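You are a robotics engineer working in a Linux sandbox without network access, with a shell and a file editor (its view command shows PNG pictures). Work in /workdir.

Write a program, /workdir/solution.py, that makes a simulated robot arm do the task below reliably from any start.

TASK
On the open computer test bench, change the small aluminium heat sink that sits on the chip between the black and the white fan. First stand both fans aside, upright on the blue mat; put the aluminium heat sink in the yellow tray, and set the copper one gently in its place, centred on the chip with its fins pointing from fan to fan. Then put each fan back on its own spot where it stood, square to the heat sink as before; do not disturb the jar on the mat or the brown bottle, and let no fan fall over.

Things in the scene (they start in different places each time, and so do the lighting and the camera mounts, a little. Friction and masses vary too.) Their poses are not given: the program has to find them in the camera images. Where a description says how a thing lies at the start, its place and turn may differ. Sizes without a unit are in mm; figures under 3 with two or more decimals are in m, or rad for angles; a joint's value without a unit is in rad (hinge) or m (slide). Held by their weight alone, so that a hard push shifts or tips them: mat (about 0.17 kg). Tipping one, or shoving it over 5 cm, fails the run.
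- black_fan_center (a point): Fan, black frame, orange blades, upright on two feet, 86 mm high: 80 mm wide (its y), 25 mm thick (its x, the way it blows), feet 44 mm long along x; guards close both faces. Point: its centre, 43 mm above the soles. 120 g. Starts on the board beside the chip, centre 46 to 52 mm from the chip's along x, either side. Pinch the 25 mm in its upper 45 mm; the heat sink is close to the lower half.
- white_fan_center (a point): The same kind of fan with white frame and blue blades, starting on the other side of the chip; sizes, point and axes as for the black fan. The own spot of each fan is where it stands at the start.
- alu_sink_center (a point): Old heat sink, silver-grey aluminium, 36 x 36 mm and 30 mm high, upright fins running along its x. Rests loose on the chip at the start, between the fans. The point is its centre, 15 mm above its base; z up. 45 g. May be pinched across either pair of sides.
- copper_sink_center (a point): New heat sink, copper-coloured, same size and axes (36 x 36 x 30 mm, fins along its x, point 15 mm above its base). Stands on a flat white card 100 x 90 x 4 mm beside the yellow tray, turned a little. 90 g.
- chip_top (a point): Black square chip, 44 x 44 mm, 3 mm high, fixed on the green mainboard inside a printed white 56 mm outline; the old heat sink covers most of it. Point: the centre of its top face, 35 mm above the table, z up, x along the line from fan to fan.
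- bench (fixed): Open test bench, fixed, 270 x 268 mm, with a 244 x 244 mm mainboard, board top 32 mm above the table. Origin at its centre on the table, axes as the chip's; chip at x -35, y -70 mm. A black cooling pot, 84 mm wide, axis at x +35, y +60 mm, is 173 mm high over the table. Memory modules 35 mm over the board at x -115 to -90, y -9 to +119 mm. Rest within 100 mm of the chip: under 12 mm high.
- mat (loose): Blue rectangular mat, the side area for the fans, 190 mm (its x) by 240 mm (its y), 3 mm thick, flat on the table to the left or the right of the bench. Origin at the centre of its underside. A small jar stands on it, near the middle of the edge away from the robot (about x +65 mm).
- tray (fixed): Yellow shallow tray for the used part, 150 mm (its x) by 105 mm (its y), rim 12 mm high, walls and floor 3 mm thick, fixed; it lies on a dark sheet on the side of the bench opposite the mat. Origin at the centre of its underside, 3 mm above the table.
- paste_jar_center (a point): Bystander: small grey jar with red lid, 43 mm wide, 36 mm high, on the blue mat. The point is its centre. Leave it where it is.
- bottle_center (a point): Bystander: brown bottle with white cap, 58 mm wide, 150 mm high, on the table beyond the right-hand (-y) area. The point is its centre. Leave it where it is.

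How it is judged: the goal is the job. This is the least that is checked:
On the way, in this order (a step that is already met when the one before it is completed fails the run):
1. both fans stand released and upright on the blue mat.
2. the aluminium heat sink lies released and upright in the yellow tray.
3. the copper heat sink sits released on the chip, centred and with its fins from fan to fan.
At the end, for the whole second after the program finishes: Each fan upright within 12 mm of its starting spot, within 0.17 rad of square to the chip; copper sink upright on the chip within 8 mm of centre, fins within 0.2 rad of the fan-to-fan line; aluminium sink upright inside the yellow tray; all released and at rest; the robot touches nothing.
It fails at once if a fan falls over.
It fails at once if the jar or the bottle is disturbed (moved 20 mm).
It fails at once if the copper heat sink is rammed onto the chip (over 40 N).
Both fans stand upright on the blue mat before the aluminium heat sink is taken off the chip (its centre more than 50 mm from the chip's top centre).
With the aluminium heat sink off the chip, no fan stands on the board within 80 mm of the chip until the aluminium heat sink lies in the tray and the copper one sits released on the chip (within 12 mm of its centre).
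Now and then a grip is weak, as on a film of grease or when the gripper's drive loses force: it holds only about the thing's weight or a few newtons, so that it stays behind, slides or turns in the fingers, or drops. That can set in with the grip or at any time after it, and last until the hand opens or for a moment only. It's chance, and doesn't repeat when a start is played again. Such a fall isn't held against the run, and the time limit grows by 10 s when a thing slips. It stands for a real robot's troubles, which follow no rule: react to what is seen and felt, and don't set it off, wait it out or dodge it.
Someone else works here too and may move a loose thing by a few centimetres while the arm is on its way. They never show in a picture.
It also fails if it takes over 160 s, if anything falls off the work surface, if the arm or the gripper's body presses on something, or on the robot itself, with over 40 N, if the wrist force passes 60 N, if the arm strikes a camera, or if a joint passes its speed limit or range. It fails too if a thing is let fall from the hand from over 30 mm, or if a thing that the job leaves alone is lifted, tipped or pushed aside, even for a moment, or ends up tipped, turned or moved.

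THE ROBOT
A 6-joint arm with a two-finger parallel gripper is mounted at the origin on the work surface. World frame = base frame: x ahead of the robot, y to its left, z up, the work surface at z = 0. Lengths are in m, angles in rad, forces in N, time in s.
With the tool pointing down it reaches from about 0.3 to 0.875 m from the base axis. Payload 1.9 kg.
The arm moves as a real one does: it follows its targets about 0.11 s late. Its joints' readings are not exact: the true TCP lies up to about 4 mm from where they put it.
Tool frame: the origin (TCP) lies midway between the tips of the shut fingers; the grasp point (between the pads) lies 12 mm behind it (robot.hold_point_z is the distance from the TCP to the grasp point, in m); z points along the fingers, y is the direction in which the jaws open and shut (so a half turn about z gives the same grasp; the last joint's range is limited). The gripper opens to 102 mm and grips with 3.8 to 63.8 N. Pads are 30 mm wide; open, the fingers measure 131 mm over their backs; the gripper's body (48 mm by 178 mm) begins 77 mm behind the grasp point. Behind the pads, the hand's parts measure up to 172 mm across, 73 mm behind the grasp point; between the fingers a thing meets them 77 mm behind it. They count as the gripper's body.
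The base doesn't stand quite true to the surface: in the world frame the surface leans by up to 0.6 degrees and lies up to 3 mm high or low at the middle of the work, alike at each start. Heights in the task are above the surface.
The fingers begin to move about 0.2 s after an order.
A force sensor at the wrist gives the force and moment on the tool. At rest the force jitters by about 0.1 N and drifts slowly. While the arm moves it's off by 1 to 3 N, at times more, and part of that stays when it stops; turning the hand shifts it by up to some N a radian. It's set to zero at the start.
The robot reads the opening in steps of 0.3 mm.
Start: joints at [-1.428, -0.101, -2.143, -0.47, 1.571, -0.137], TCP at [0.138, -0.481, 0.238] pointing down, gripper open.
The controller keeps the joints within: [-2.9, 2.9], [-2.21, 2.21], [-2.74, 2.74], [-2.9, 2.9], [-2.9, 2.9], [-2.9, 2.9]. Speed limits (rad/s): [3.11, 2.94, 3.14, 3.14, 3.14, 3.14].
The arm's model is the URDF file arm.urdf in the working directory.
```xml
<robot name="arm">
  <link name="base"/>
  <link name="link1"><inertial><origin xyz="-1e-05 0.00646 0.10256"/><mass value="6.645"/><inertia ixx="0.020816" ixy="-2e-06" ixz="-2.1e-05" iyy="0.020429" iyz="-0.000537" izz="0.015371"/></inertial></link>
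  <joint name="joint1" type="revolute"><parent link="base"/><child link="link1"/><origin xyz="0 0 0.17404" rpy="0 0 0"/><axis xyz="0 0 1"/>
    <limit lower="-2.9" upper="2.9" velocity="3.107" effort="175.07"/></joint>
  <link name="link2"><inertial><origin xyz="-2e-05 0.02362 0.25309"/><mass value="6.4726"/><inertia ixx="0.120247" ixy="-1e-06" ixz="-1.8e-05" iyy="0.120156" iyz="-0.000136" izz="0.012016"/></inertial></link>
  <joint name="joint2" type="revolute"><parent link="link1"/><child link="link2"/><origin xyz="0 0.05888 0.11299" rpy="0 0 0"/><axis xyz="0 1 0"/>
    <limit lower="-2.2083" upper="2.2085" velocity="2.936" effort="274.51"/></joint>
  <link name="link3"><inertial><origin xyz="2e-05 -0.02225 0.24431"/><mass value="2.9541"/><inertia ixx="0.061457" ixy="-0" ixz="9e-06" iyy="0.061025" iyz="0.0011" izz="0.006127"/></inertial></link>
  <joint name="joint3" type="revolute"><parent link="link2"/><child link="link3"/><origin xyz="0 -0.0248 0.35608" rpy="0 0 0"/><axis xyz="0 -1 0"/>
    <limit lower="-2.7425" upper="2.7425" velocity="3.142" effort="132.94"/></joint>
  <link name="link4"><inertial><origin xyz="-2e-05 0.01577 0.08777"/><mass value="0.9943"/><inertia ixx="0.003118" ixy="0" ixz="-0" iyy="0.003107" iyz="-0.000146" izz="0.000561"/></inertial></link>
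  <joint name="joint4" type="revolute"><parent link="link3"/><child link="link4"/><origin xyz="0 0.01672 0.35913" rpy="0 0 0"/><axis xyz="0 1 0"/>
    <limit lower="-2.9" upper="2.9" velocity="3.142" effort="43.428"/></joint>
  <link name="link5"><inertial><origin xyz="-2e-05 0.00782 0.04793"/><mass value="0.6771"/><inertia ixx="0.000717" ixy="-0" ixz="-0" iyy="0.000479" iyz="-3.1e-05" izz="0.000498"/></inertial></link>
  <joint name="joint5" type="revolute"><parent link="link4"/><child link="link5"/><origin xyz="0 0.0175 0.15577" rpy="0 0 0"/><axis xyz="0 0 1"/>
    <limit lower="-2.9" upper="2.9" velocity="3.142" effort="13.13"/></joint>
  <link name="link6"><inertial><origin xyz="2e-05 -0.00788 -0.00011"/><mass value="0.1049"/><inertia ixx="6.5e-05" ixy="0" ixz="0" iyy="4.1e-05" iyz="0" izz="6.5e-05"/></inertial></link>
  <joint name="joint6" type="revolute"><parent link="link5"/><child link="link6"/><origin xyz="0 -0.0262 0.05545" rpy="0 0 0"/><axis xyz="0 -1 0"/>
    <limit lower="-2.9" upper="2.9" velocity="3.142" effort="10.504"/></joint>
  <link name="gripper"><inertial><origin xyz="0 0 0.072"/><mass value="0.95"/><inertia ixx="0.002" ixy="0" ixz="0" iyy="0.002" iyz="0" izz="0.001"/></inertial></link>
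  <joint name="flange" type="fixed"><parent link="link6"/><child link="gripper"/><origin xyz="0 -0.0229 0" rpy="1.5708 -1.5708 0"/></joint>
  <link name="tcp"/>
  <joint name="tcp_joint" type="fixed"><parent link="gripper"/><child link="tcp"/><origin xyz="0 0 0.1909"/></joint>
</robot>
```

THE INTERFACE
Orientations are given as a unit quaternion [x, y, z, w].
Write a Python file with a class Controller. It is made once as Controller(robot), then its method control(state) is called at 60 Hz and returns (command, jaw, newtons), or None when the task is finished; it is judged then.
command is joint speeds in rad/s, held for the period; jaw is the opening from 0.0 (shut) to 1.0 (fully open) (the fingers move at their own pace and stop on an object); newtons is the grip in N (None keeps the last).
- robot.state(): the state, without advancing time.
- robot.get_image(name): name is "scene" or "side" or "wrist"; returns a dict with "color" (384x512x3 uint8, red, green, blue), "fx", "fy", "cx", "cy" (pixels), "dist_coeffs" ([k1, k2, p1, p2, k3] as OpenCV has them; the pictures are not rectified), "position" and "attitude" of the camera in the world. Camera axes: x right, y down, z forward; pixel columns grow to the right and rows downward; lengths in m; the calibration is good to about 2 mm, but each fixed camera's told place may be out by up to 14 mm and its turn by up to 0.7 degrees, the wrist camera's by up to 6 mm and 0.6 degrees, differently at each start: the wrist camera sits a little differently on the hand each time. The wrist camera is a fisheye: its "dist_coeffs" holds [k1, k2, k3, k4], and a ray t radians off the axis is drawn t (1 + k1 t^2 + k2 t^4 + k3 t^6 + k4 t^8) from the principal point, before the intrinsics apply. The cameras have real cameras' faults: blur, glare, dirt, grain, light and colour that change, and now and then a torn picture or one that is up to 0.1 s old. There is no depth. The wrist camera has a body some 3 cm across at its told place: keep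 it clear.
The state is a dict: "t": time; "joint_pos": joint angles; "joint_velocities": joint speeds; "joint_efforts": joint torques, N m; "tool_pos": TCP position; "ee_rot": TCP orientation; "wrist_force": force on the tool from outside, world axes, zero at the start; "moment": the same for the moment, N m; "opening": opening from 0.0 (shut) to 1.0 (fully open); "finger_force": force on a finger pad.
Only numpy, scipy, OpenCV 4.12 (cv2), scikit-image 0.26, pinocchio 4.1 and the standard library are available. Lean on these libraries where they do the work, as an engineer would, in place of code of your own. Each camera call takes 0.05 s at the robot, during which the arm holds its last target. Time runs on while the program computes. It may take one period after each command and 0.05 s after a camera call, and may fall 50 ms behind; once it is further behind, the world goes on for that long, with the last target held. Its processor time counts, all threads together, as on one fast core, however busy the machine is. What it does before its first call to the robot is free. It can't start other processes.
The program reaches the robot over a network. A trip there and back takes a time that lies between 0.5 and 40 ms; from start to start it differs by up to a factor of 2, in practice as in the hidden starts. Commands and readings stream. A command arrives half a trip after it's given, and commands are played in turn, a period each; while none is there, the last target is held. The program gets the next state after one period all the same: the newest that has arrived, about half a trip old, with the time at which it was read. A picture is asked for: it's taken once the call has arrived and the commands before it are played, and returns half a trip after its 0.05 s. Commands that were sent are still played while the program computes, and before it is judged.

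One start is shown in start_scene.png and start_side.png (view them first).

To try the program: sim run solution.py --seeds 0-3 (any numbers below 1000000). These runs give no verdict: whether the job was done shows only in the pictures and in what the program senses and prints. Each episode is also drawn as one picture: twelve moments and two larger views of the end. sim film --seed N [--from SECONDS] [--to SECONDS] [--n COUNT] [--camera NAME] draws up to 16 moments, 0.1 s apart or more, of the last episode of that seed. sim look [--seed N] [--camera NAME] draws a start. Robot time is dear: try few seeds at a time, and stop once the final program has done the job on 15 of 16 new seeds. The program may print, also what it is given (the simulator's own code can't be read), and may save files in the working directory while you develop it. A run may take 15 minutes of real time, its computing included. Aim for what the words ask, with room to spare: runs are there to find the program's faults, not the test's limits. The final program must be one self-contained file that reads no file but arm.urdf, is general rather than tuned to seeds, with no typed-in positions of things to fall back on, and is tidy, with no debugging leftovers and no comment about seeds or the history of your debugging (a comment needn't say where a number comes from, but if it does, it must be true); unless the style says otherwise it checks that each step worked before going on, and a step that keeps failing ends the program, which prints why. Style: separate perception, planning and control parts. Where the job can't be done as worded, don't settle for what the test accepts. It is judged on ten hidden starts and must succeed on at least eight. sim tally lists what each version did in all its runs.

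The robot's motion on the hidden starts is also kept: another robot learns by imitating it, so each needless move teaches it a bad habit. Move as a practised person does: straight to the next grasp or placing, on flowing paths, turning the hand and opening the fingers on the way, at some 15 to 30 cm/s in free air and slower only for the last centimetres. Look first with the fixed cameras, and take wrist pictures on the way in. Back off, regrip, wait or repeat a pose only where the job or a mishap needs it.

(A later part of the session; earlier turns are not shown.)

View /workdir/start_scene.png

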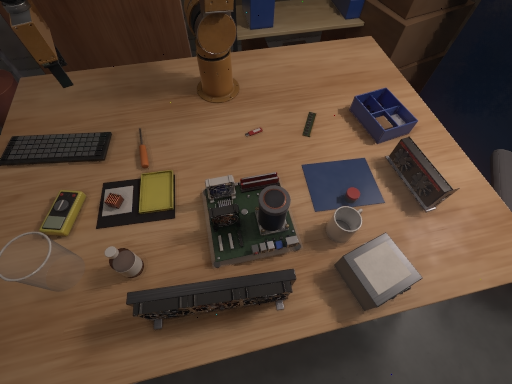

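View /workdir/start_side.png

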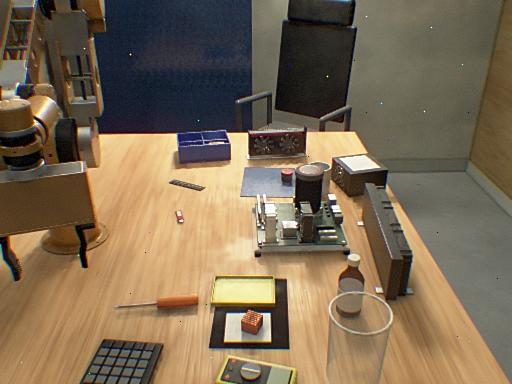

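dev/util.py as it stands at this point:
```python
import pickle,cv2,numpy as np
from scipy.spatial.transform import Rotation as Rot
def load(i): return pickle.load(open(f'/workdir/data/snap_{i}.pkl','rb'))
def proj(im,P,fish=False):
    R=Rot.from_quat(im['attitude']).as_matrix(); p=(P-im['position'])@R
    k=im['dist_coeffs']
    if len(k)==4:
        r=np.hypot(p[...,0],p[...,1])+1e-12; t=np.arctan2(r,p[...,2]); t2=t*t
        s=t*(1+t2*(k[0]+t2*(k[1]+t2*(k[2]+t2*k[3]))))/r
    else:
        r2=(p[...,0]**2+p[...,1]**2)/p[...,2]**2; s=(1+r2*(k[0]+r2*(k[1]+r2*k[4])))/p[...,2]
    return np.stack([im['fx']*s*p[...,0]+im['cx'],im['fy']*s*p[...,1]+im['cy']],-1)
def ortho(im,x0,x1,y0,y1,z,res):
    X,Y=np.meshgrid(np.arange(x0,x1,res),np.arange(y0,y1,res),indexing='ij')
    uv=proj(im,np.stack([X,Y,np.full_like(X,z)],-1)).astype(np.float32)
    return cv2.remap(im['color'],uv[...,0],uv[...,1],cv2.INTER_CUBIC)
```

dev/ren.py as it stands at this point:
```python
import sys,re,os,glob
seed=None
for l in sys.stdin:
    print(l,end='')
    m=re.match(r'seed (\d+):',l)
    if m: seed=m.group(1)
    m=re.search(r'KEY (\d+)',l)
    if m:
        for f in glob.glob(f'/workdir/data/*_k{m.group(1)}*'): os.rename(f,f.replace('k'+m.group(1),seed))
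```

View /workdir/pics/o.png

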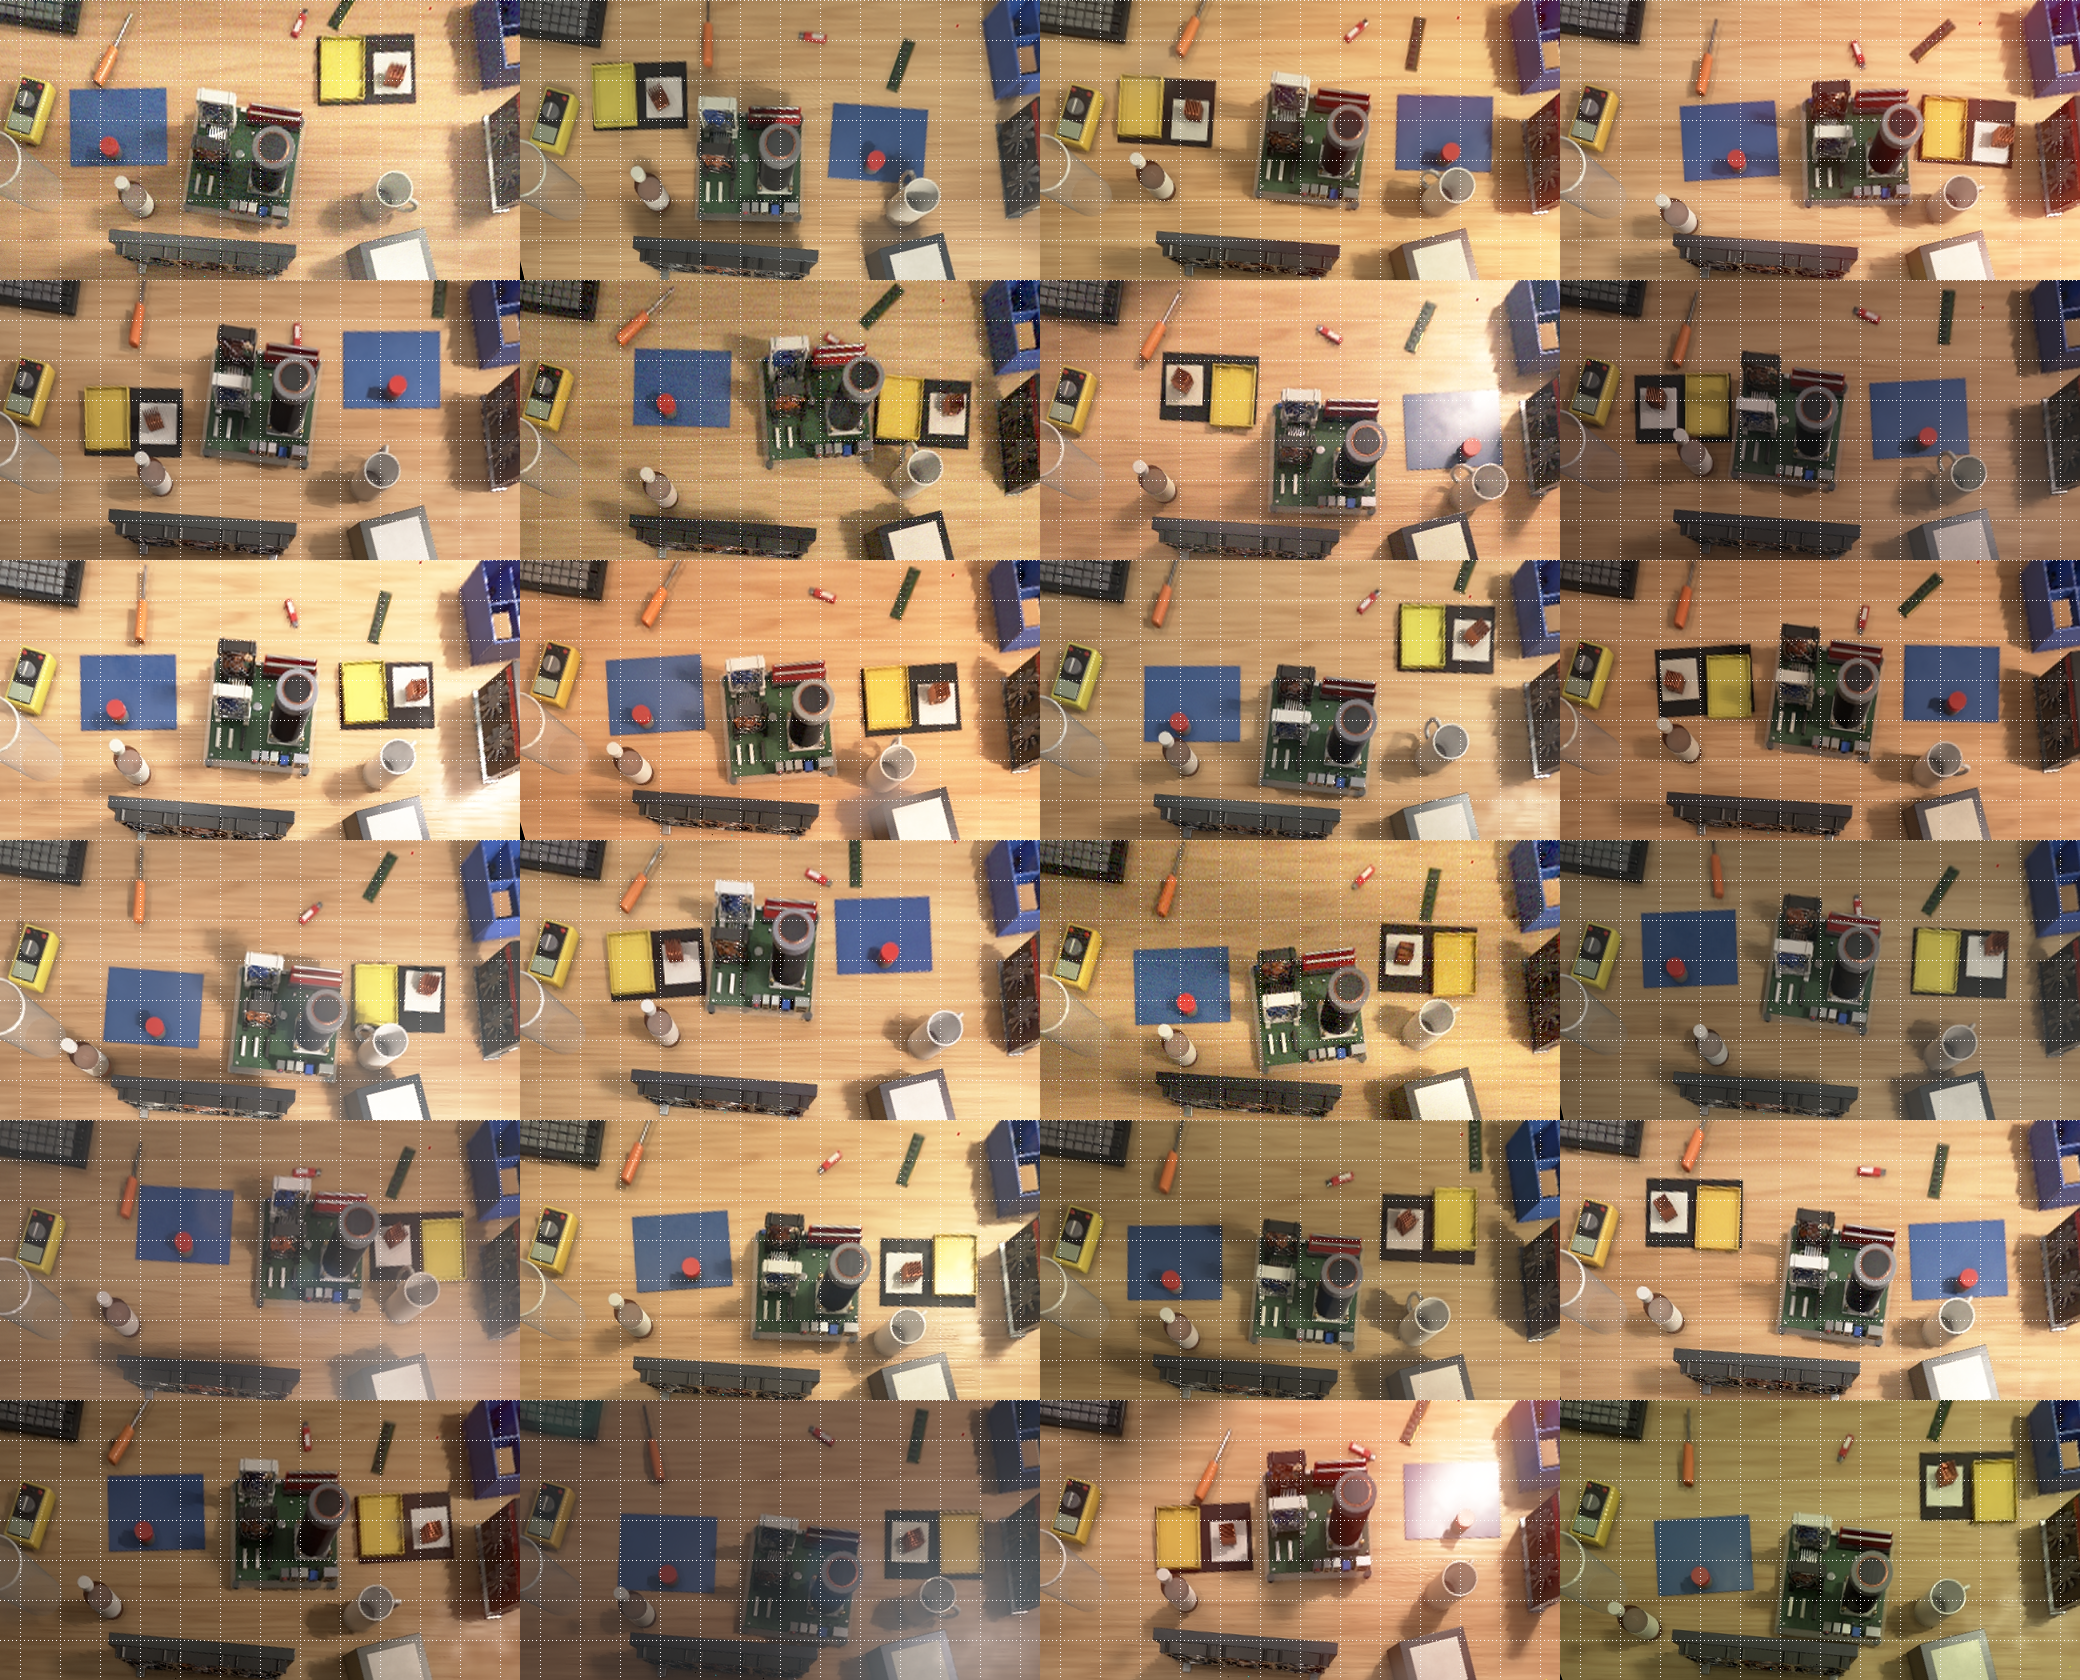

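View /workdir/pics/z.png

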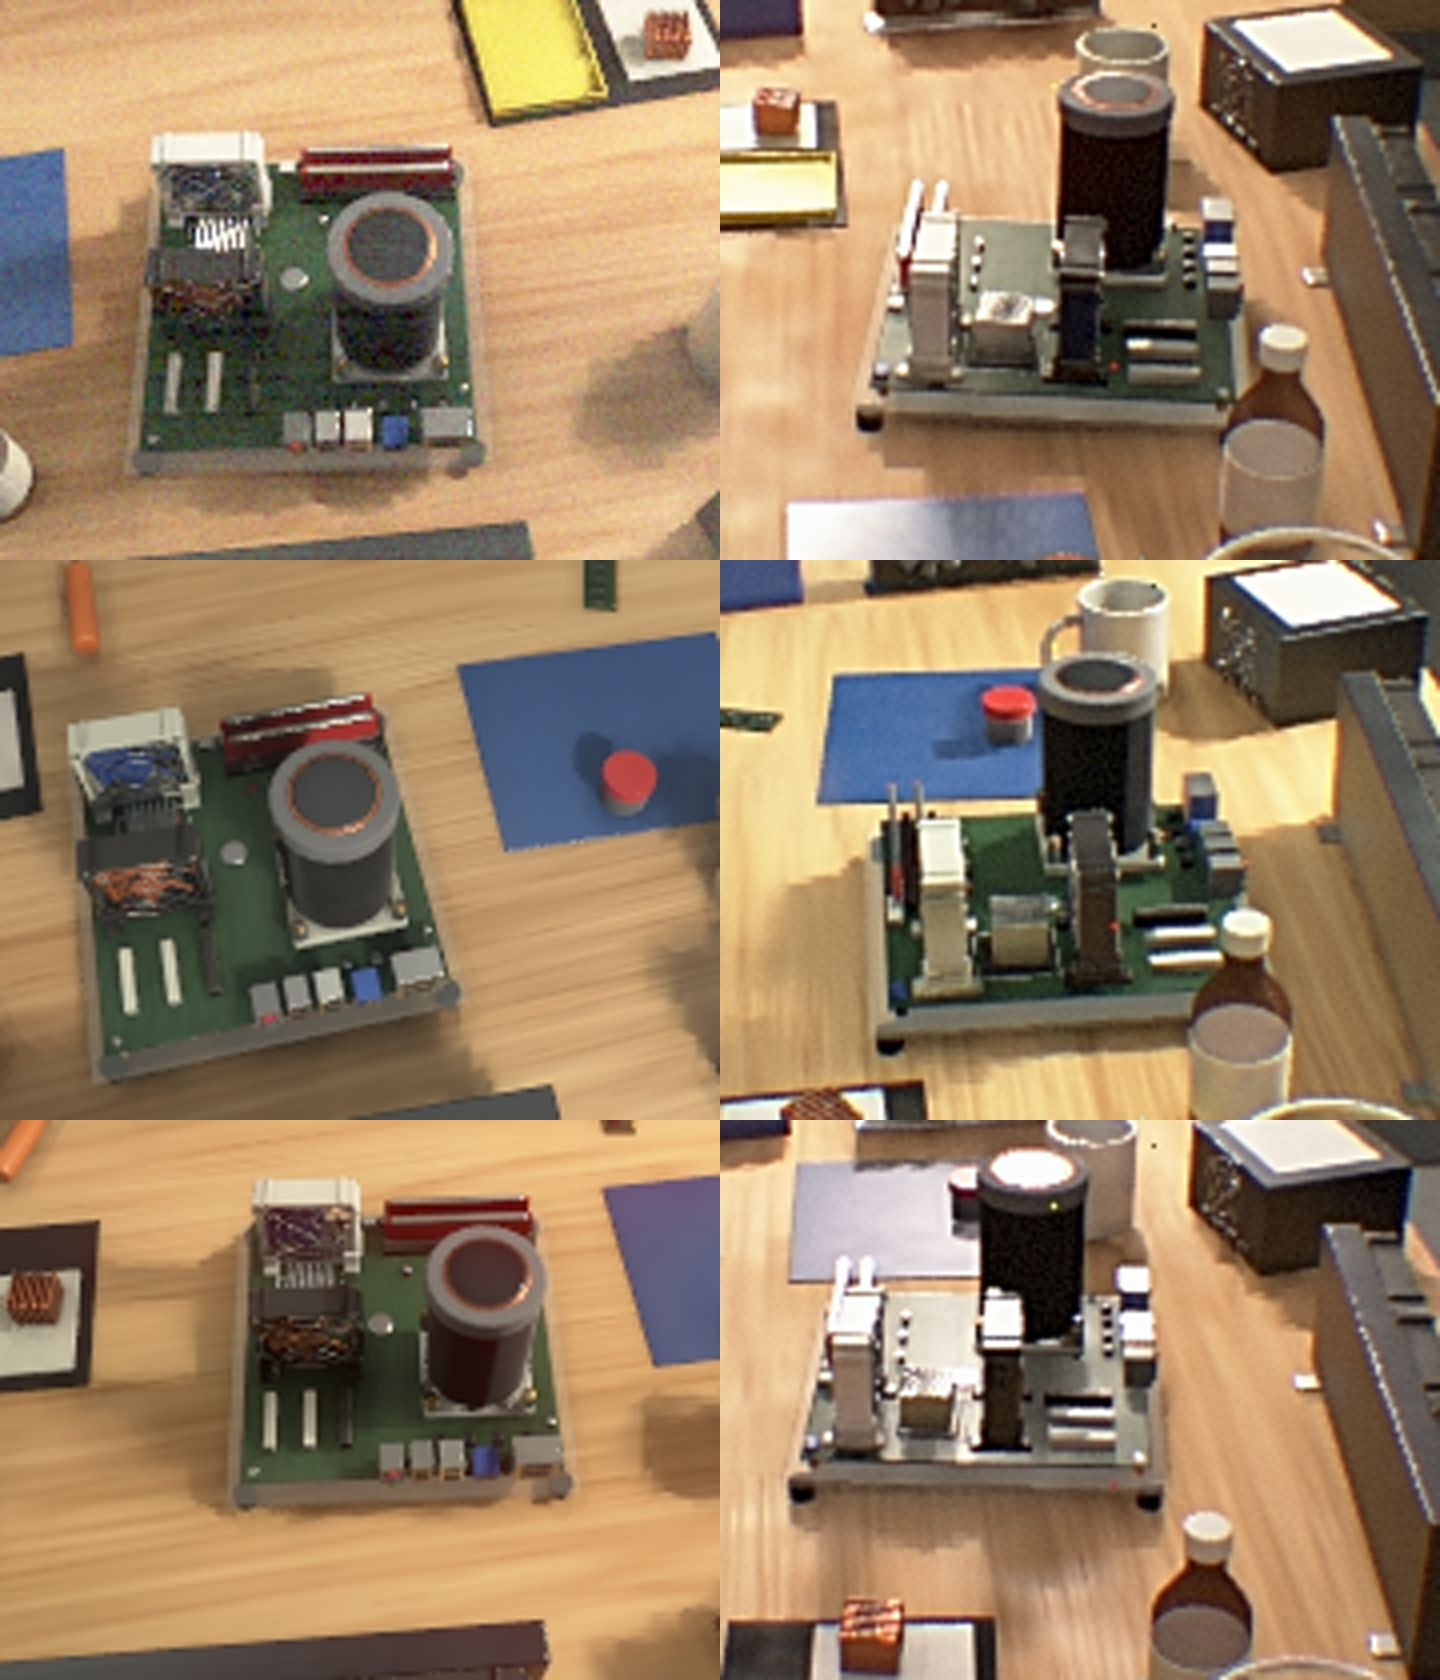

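```bash
cd /workdir; cat > dev/w.py <<'E'
from util import *
ims=[cv2.resize(load(i)['wrist'][0]['color'][180:290,130:390],None,fx=2,fy=2,interpolation=cv2.INTER_CUBIC) for i in range(24)]
cv2.imwrite('/workdir/pics/o.png',np.vstack([np.hstack(ims[i*4:i*4+4]) for i in range(6)])[...,::-1])
m=np.mean([load(i)['wrist'][0]['color'] for i in range(24)],0).astype(np.uint8)
cv2.imwrite('/workdir/pics/z.png',cv2.resize(m,None,fx=3,fy=3,interpolation=cv2.INTER_CUBIC)[...,::-1])
for i in range(3):
    d=load(i);s=d['state'];w=d['wrist'][0]
    R=Rot.from_quat(s['ee_rot']).as_matrix()
    print(R.T@(w['position']-s['tool_pos']));print((R.T@Rot.from_quat(w['attitude']).as_matrix()).round(4))
    print(proj(w,s['tool_pos']+np.array([[0,.051,0],[0,-.051,0],[.024,.089,-.0885],[.024,-.089,-.0885]])@R.T))
E
python dev/w.py
```

View /workdir/pics/o.png

View /workdir/pics/z.png

```text
[ 0.07499654  0.01460131 -0.17132609]
[[ 1.100e-03 -9.660e-01 -2.584e-01]
 [ 1.000e+00  9.000e-04  7.000e-04]
 [-4.000e-04 -2.584e-01  9.660e-01]]
[[284.27966203 216.02116889]
 [207.392758   215.49301749]
 [354.14420582 231.13390468]
 [133.21776496 227.4923412 ]]
[ 0.07499785  0.01460735 -0.17133118]
[[ 1.100e-03 -9.660e-01 -2.584e-01]
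 [ 1.000e+00  9.000e-04  7.000e-04]
 [-4.000e-04 -2.584e-01  9.660e-01]]
[[284.27310331 216.02258678]
 [207.38846722 215.49336789]
 [354.13273735 231.13559459]
 [133.2157909  227.49037549]]
[ 0.07500385  0.01461269 -0.17132284]
[[ 1.100e-03 -9.660e-01 -2.584e-01]
 [ 1.000e+00  9.000e-04  7.000e-04]
 [-4.000e-04 -2.584e-01  9.660e-01]]
[[284.27136397 216.02970568]
 [207.38468244 215.50023769]
 [354.13295615 231.14840074]
 [133.2089565  227.50076706]]
```

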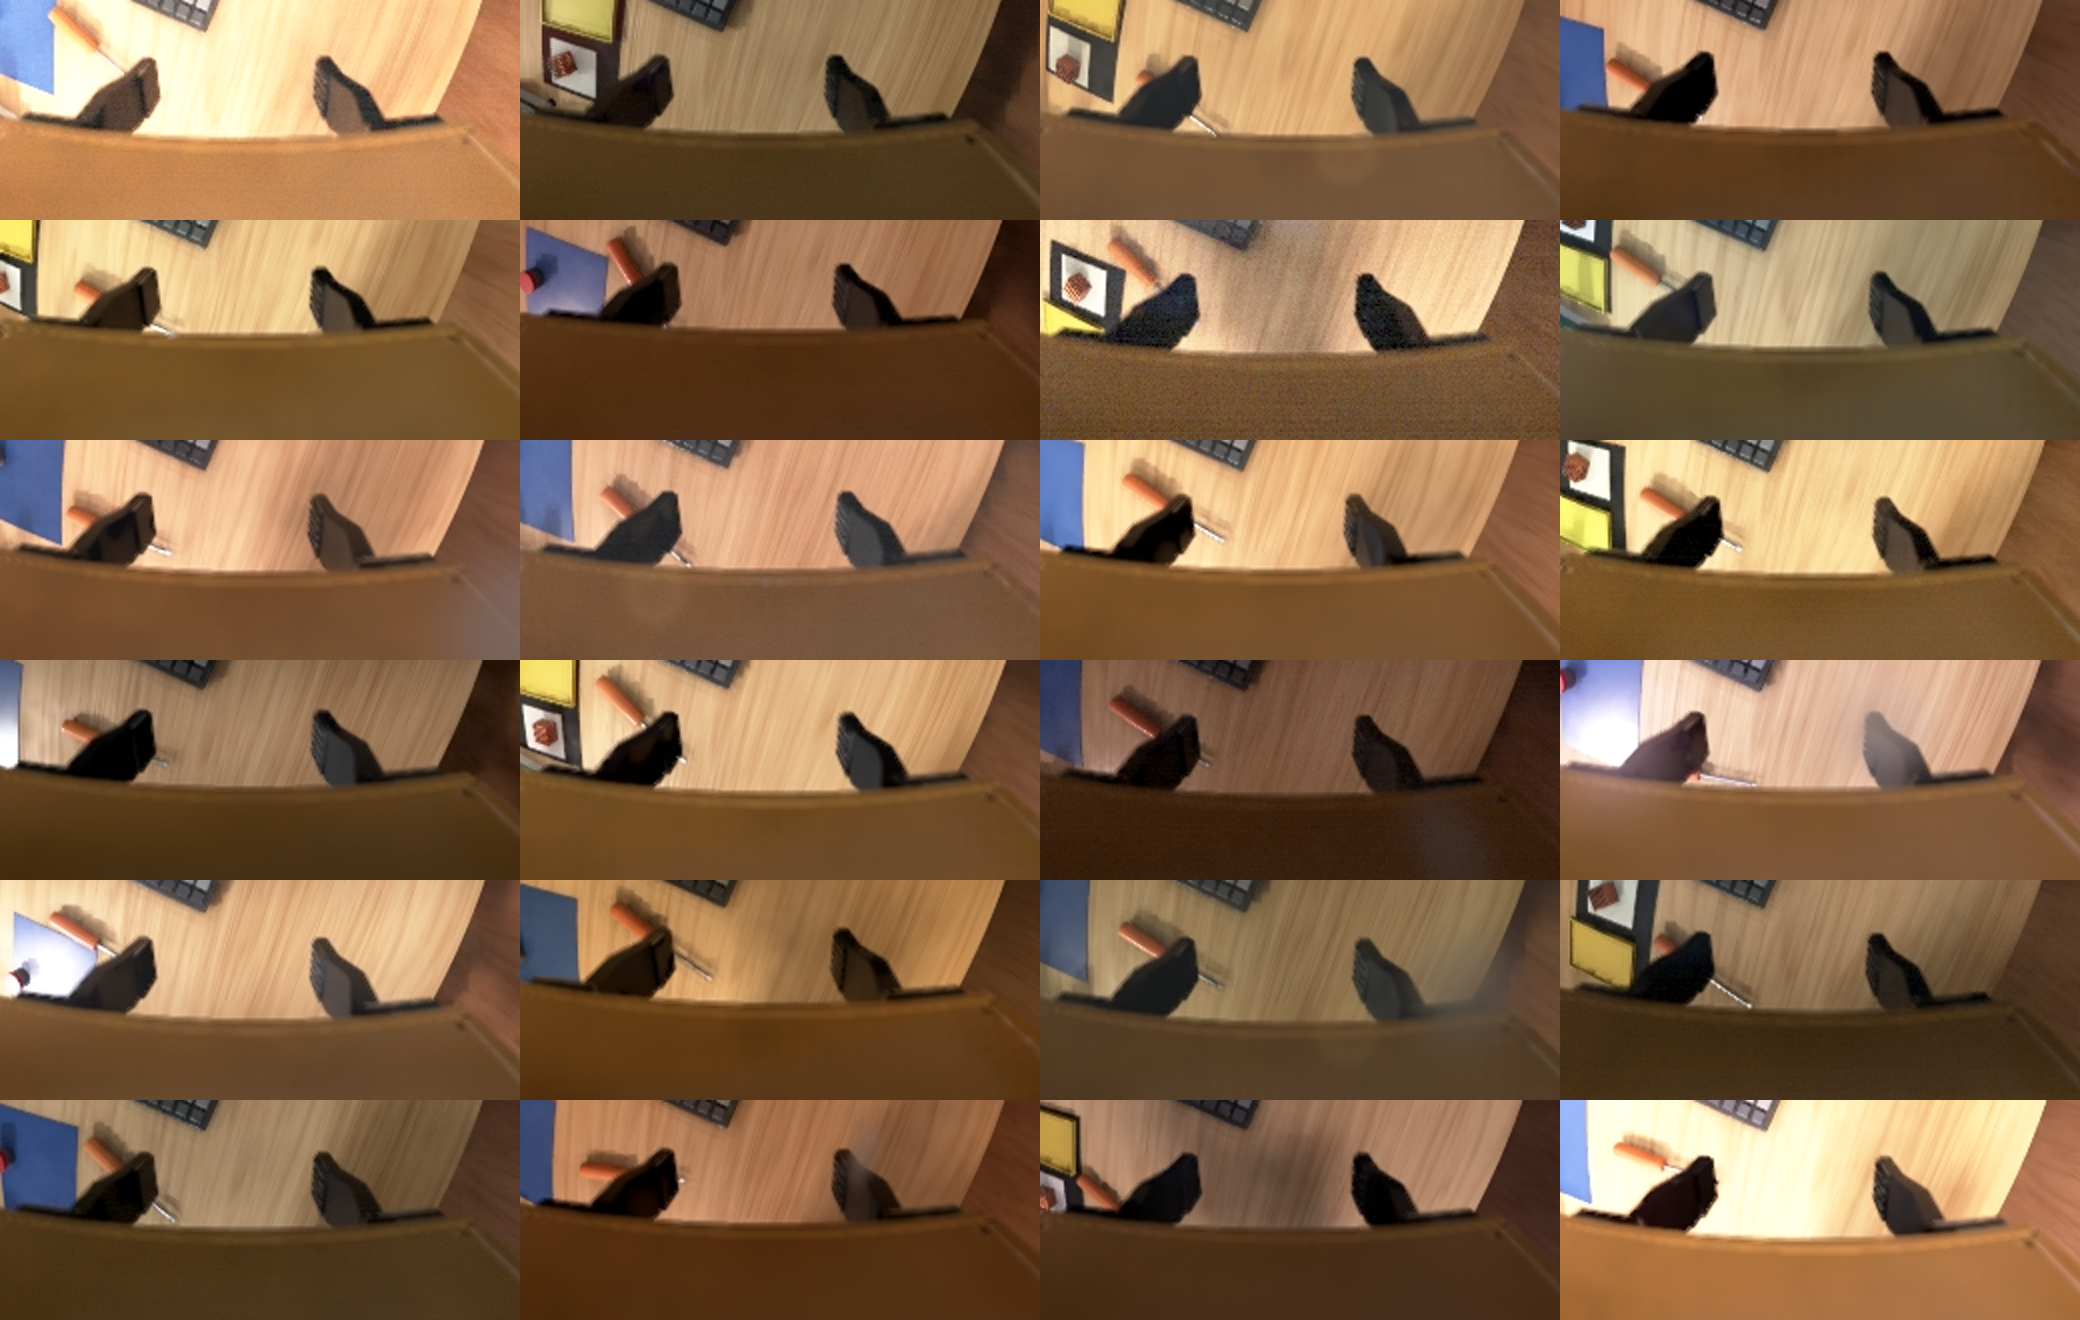

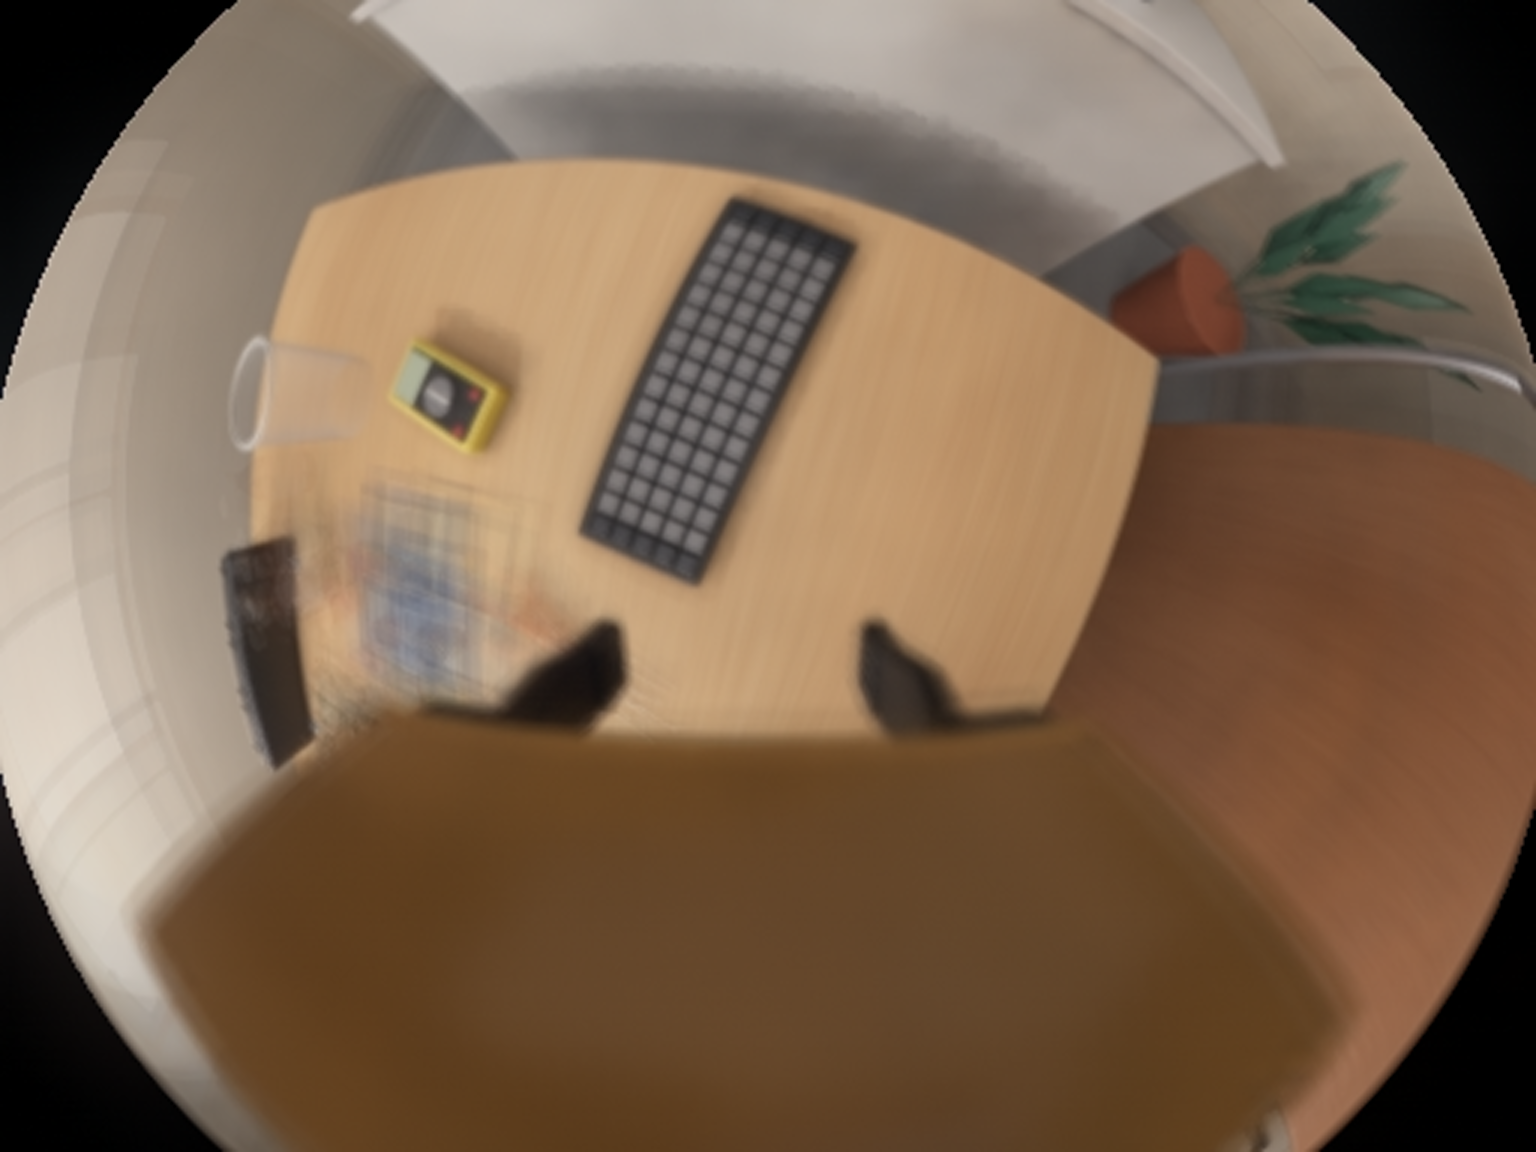

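```bash
cd /workdir; cat > dev/base.txt <<'E'
import pickle, numpy as np, pinocchio as pin
from scipy.spatial.transform import Rotation as Rot
DT=1/60
def down(yaw): return Rot.from_euler('z',yaw).as_matrix()@np.diag([1.,-1,-1])
class Base:
    def __init__(s, robot):
        s.r=robot; s.m=pin.buildModelFromUrdf('arm.urdf'); s.d=s.m.createData(); s.f=s.m.getFrameId('tcp')
        s.g=None; s.jaw=1.; s.N=20.; s.log=[]; s.pics=[]
    def ik(s,q,p,R):
        q=q.copy()
        for _ in range(3):
            J=pin.computeFrameJacobian(s.m,s.d,q,s.f,pin.LOCAL_WORLD_ALIGNED); pin.framesForwardKinematics(s.m,s.d,q); T=s.d.oMf[s.f]
            q+=np.linalg.solve(J,np.r_[p-T.translation,pin.log3(R@T.rotation.T)])
        return q
    def step(s,P):
        q=s.ik(s.q,P[:3],down(P[3])); v=(q-s.q)/DT; s.q=q; s.P=np.array(P); return v,s.jaw,s.N
    def move(s,P,T=None):
        P=np.array(P,float);A=s.P.copy(); T=T or max(.6,np.linalg.norm(P[:3]-A[:3])/.2); n=int(T/DT)
        for i in range(1,n+1):
            u=i/n; yield s.step(A+(P-A)*u**3*(10-15*u+6*u*u))
    def wait(s,T):
        for i in range(int(T/DT)): yield s.step(s.P)
    def pic(s,tag,n='wrist'):
        im=s.r.get_image(n); im['tag']=tag; im['st']=s.st; im['cam']=n; s.pics.append(im); return im
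    def control(s,st):
        s.st=st
        if s.g is None:
            s.q=st['joint_pos'].copy(); R=Rot.from_quat(st['ee_rot']).as_matrix(); s.P=np.r_[st['tool_pos'],np.arctan2(R[1,0],R[0,0])]; s.g=s.run()
            s.key='%06d'%(int(abs(s.pic('start','scene')['position']).sum()*1e7)%1000000); s.pic('start')
        s.log.append(np.r_[st['t'],s.P,st['tool_pos'],st['wrist_force'],st['moment'],st['opening']*.102,st['finger_force'],s.jaw*.102])
        c=next(s.g,None)
        if c is None:
            pickle.dump((np.array(s.log),s.pics),open(f'/workdir/data/{s.name}_k{s.key}.pkl','wb')); print('KEY',s.key)
        return c
E
cat dev/base.txt - > dev/survey.py <<'E'
class Controller(Base):
    name='survey'
    def run(s):
        y=-np.pi/2
        for k,P in enumerate([(.52,-.3,.22,y),(.52,-.11,.2,y),(.57,-.11,.14,y),(.6,0,.2,y),(.7,.0,.2,y),(.5,.12,.2,y),(.4,.33,.12,y),(.4,.33,.07,y)]):
            if k==3: yield from s.move((.57,-.11,.2,y))
            if k==6: yield from s.move((.4,.33,.2,y))
            yield from s.move(P); yield from s.wait(.4)
            for _ in range(3): s.pic(k)
            if k==0: s.jaw=.55
E
sim run dev/survey.py --seeds 0 | python dev/ren.py
cat > dev/v.py <<'E'
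from util import *
L,P=pickle.load(open('/workdir/data/survey_0.pkl','rb'))
ims=[cv2.resize(p['color'][70:260,130:380],None,fx=2.6,fy=2.6,interpolation=cv2.INTER_CUBIC) for p in P[2::3]]
ims.append(ims[0]*0)
cv2.imwrite('/workdir/pics/o.png',np.vstack([np.hstack(ims[i*3:i*3+3]) for i in range(3)])[...,::-1])
np.set_printoptions(precision=4,suppress=True,linewidth=200)
print(L[::20,[0,1,2,3,5,6,7,8,9,10,14,15,16]][:30])
E
python dev/v.py
```

View /workdir/pics/o.png

```text
seed 0: ran (15.03 s)
  peaks (forces smoothed over 0.04 s; joint_speed as a share of its limit): {'wrist_N': 1.85, 'joint_speed': 0.33}
  printed:
    KEY 257480
seed 0 drawn, picture: /workdir/pics/film_27_0.png
1 run
[[ 0.      0.1381 -0.4804  0.2381  0.1381 -0.4804  0.2381  0.      0.      0.      0.102   0.      0.102 ]
 [ 0.45    0.1499 -0.4748  0.2376  0.1418 -0.479   0.2384 -0.1828 -0.1779  0.5484  0.102   0.      0.102 ]
 [ 0.7833  0.2095 -0.4466  0.2347  0.1847 -0.4587  0.2365 -1.9449 -0.2606  0.312   0.102   0.      0.102 ]
 [ 1.1167  0.312  -0.3982  0.2299  0.2761 -0.4149  0.2324 -0.5793  0.7619  0.014   0.102   0.      0.102 ]
 [ 1.45    0.4211 -0.3467  0.2247  0.3879 -0.3617  0.227   1.4342 -2.0948 -0.1729  0.102   0.      0.102 ]
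 [ 1.7833  0.496  -0.3113  0.2211  0.4774 -0.3189  0.2221  0.2584  0.3812 -0.7715  0.102   0.      0.102 ]
 [ 2.1167  0.5196 -0.3002  0.22    0.5169 -0.3009  0.2204  2.1235 -0.6558  0.3427  0.102   0.      0.102 ]
 [ 2.45    0.52   -0.3     0.22    0.5199 -0.3004  0.2209  1.9773 -0.4997 -0.2632  0.102   0.      0.102 ]
 [ 2.9667  0.52   -0.2923  0.2192  0.5203 -0.2996  0.2203  2.5523 -1.151   0.7455  0.102   0.      0.0561]
 [ 3.3     0.52   -0.1956  0.209   0.5198 -0.2354  0.213   2.7275 -2.3908 -0.3889  0.0567  0.      0.0561]
 [ 3.6333  0.52   -0.1129  0.2003  0.5203 -0.1261  0.2029  1.1236  0.2165 -2.1508  0.0562  0.      0.0561]
 [ 3.9667  0.52   -0.11    0.2     0.5203 -0.1102  0.2008  2.0997 -0.8637 -0.2631  0.0562  0.      0.0561]
 [ 4.4833  0.5252 -0.11    0.1938  0.5206 -0.1107  0.2     1.8691 -0.4002  0.2102  0.0562  0.      0.0561]
 [ 4.8167  0.5673 -0.11    0.1432  0.5553 -0.1104  0.1564  2.9349 -1.1621 -1.1784  0.0562  0.      0.0561]
 [ 5.15    0.57   -0.11    0.14    0.57   -0.1103  0.1407  1.0763 -1.1495 -0.6368  0.0562  0.      0.0561]
 [ 5.6667  0.57   -0.11    0.1462  0.5703 -0.1101  0.141   2.6569 -0.8072  0.0937  0.0562  0.      0.0561]
 [ 6.      0.57   -0.11    0.1968  0.5708 -0.1103  0.1841  3.7223  0.0738  1.5237  0.0562  0.      0.0561]
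 [ 6.3333  0.5776 -0.0822  0.2     0.5715 -0.1045  0.1998  0.876  -3.2209  0.6318  0.0562  0.      0.0561]
 [ 6.6667  0.5998 -0.0006  0.2     0.5961 -0.0128  0.1994  4.4654  0.3699 -0.2977  0.0562  0.      0.0561]
 [ 7.      0.6     0.      0.2     0.5999 -0.0006  0.1997  2.1798 -0.5741 -0.018   0.0562  0.      0.0561]
 [ 7.5167  0.6253  0.      0.2     0.6061 -0.0007  0.2025  0.9202 -0.6868 -0.1902  0.0562  0.      0.0561]
 [ 7.85    0.6995  0.      0.2     0.6874 -0.0006  0.1995  4.5186 -0.4879  0.3039  0.0562  0.      0.0561]
 [ 8.1833  0.7     0.      0.2     0.7    -0.0003  0.2018  2.1724 -0.6195  0.1679  0.0562  0.      0.0561]
 [ 8.7     0.6901  0.0059  0.2     0.6983  0.0009  0.1998  2.9982 -1.7349  0.1713  0.0562  0.      0.0561]
 [ 9.0333  0.6081  0.0551  0.2     0.6413  0.0346  0.1986  2.8385 -2.6131  3.0925  0.0562  0.      0.0561]
 [ 9.3667  0.5171  0.1098  0.2     0.5403  0.0962  0.2012  1.4602 -0.3583  0.0976  0.0562  0.      0.0561]
 [ 9.7     0.5     0.12    0.2     0.5008  0.1203  0.2013  2.2191 -0.6629 -0.0423  0.0562  0.      0.0561]
 [10.0333  0.5     0.12    0.2     0.5003  0.12    0.1997  2.433  -0.7103 -0.1634  0.0562  0.      0.0561]
 [10.55    0.485   0.1515  0.2     0.4947  0.1309  0.2     3.5933 -2.149   0.6041  0.0562  0.      0.0561]
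 [10.8833  0.4353  0.2559  0.2     0.4534  0.2193  0.2011  2.7235 -1.6804  1.0303  0.0562  0.      0.0561]]
```

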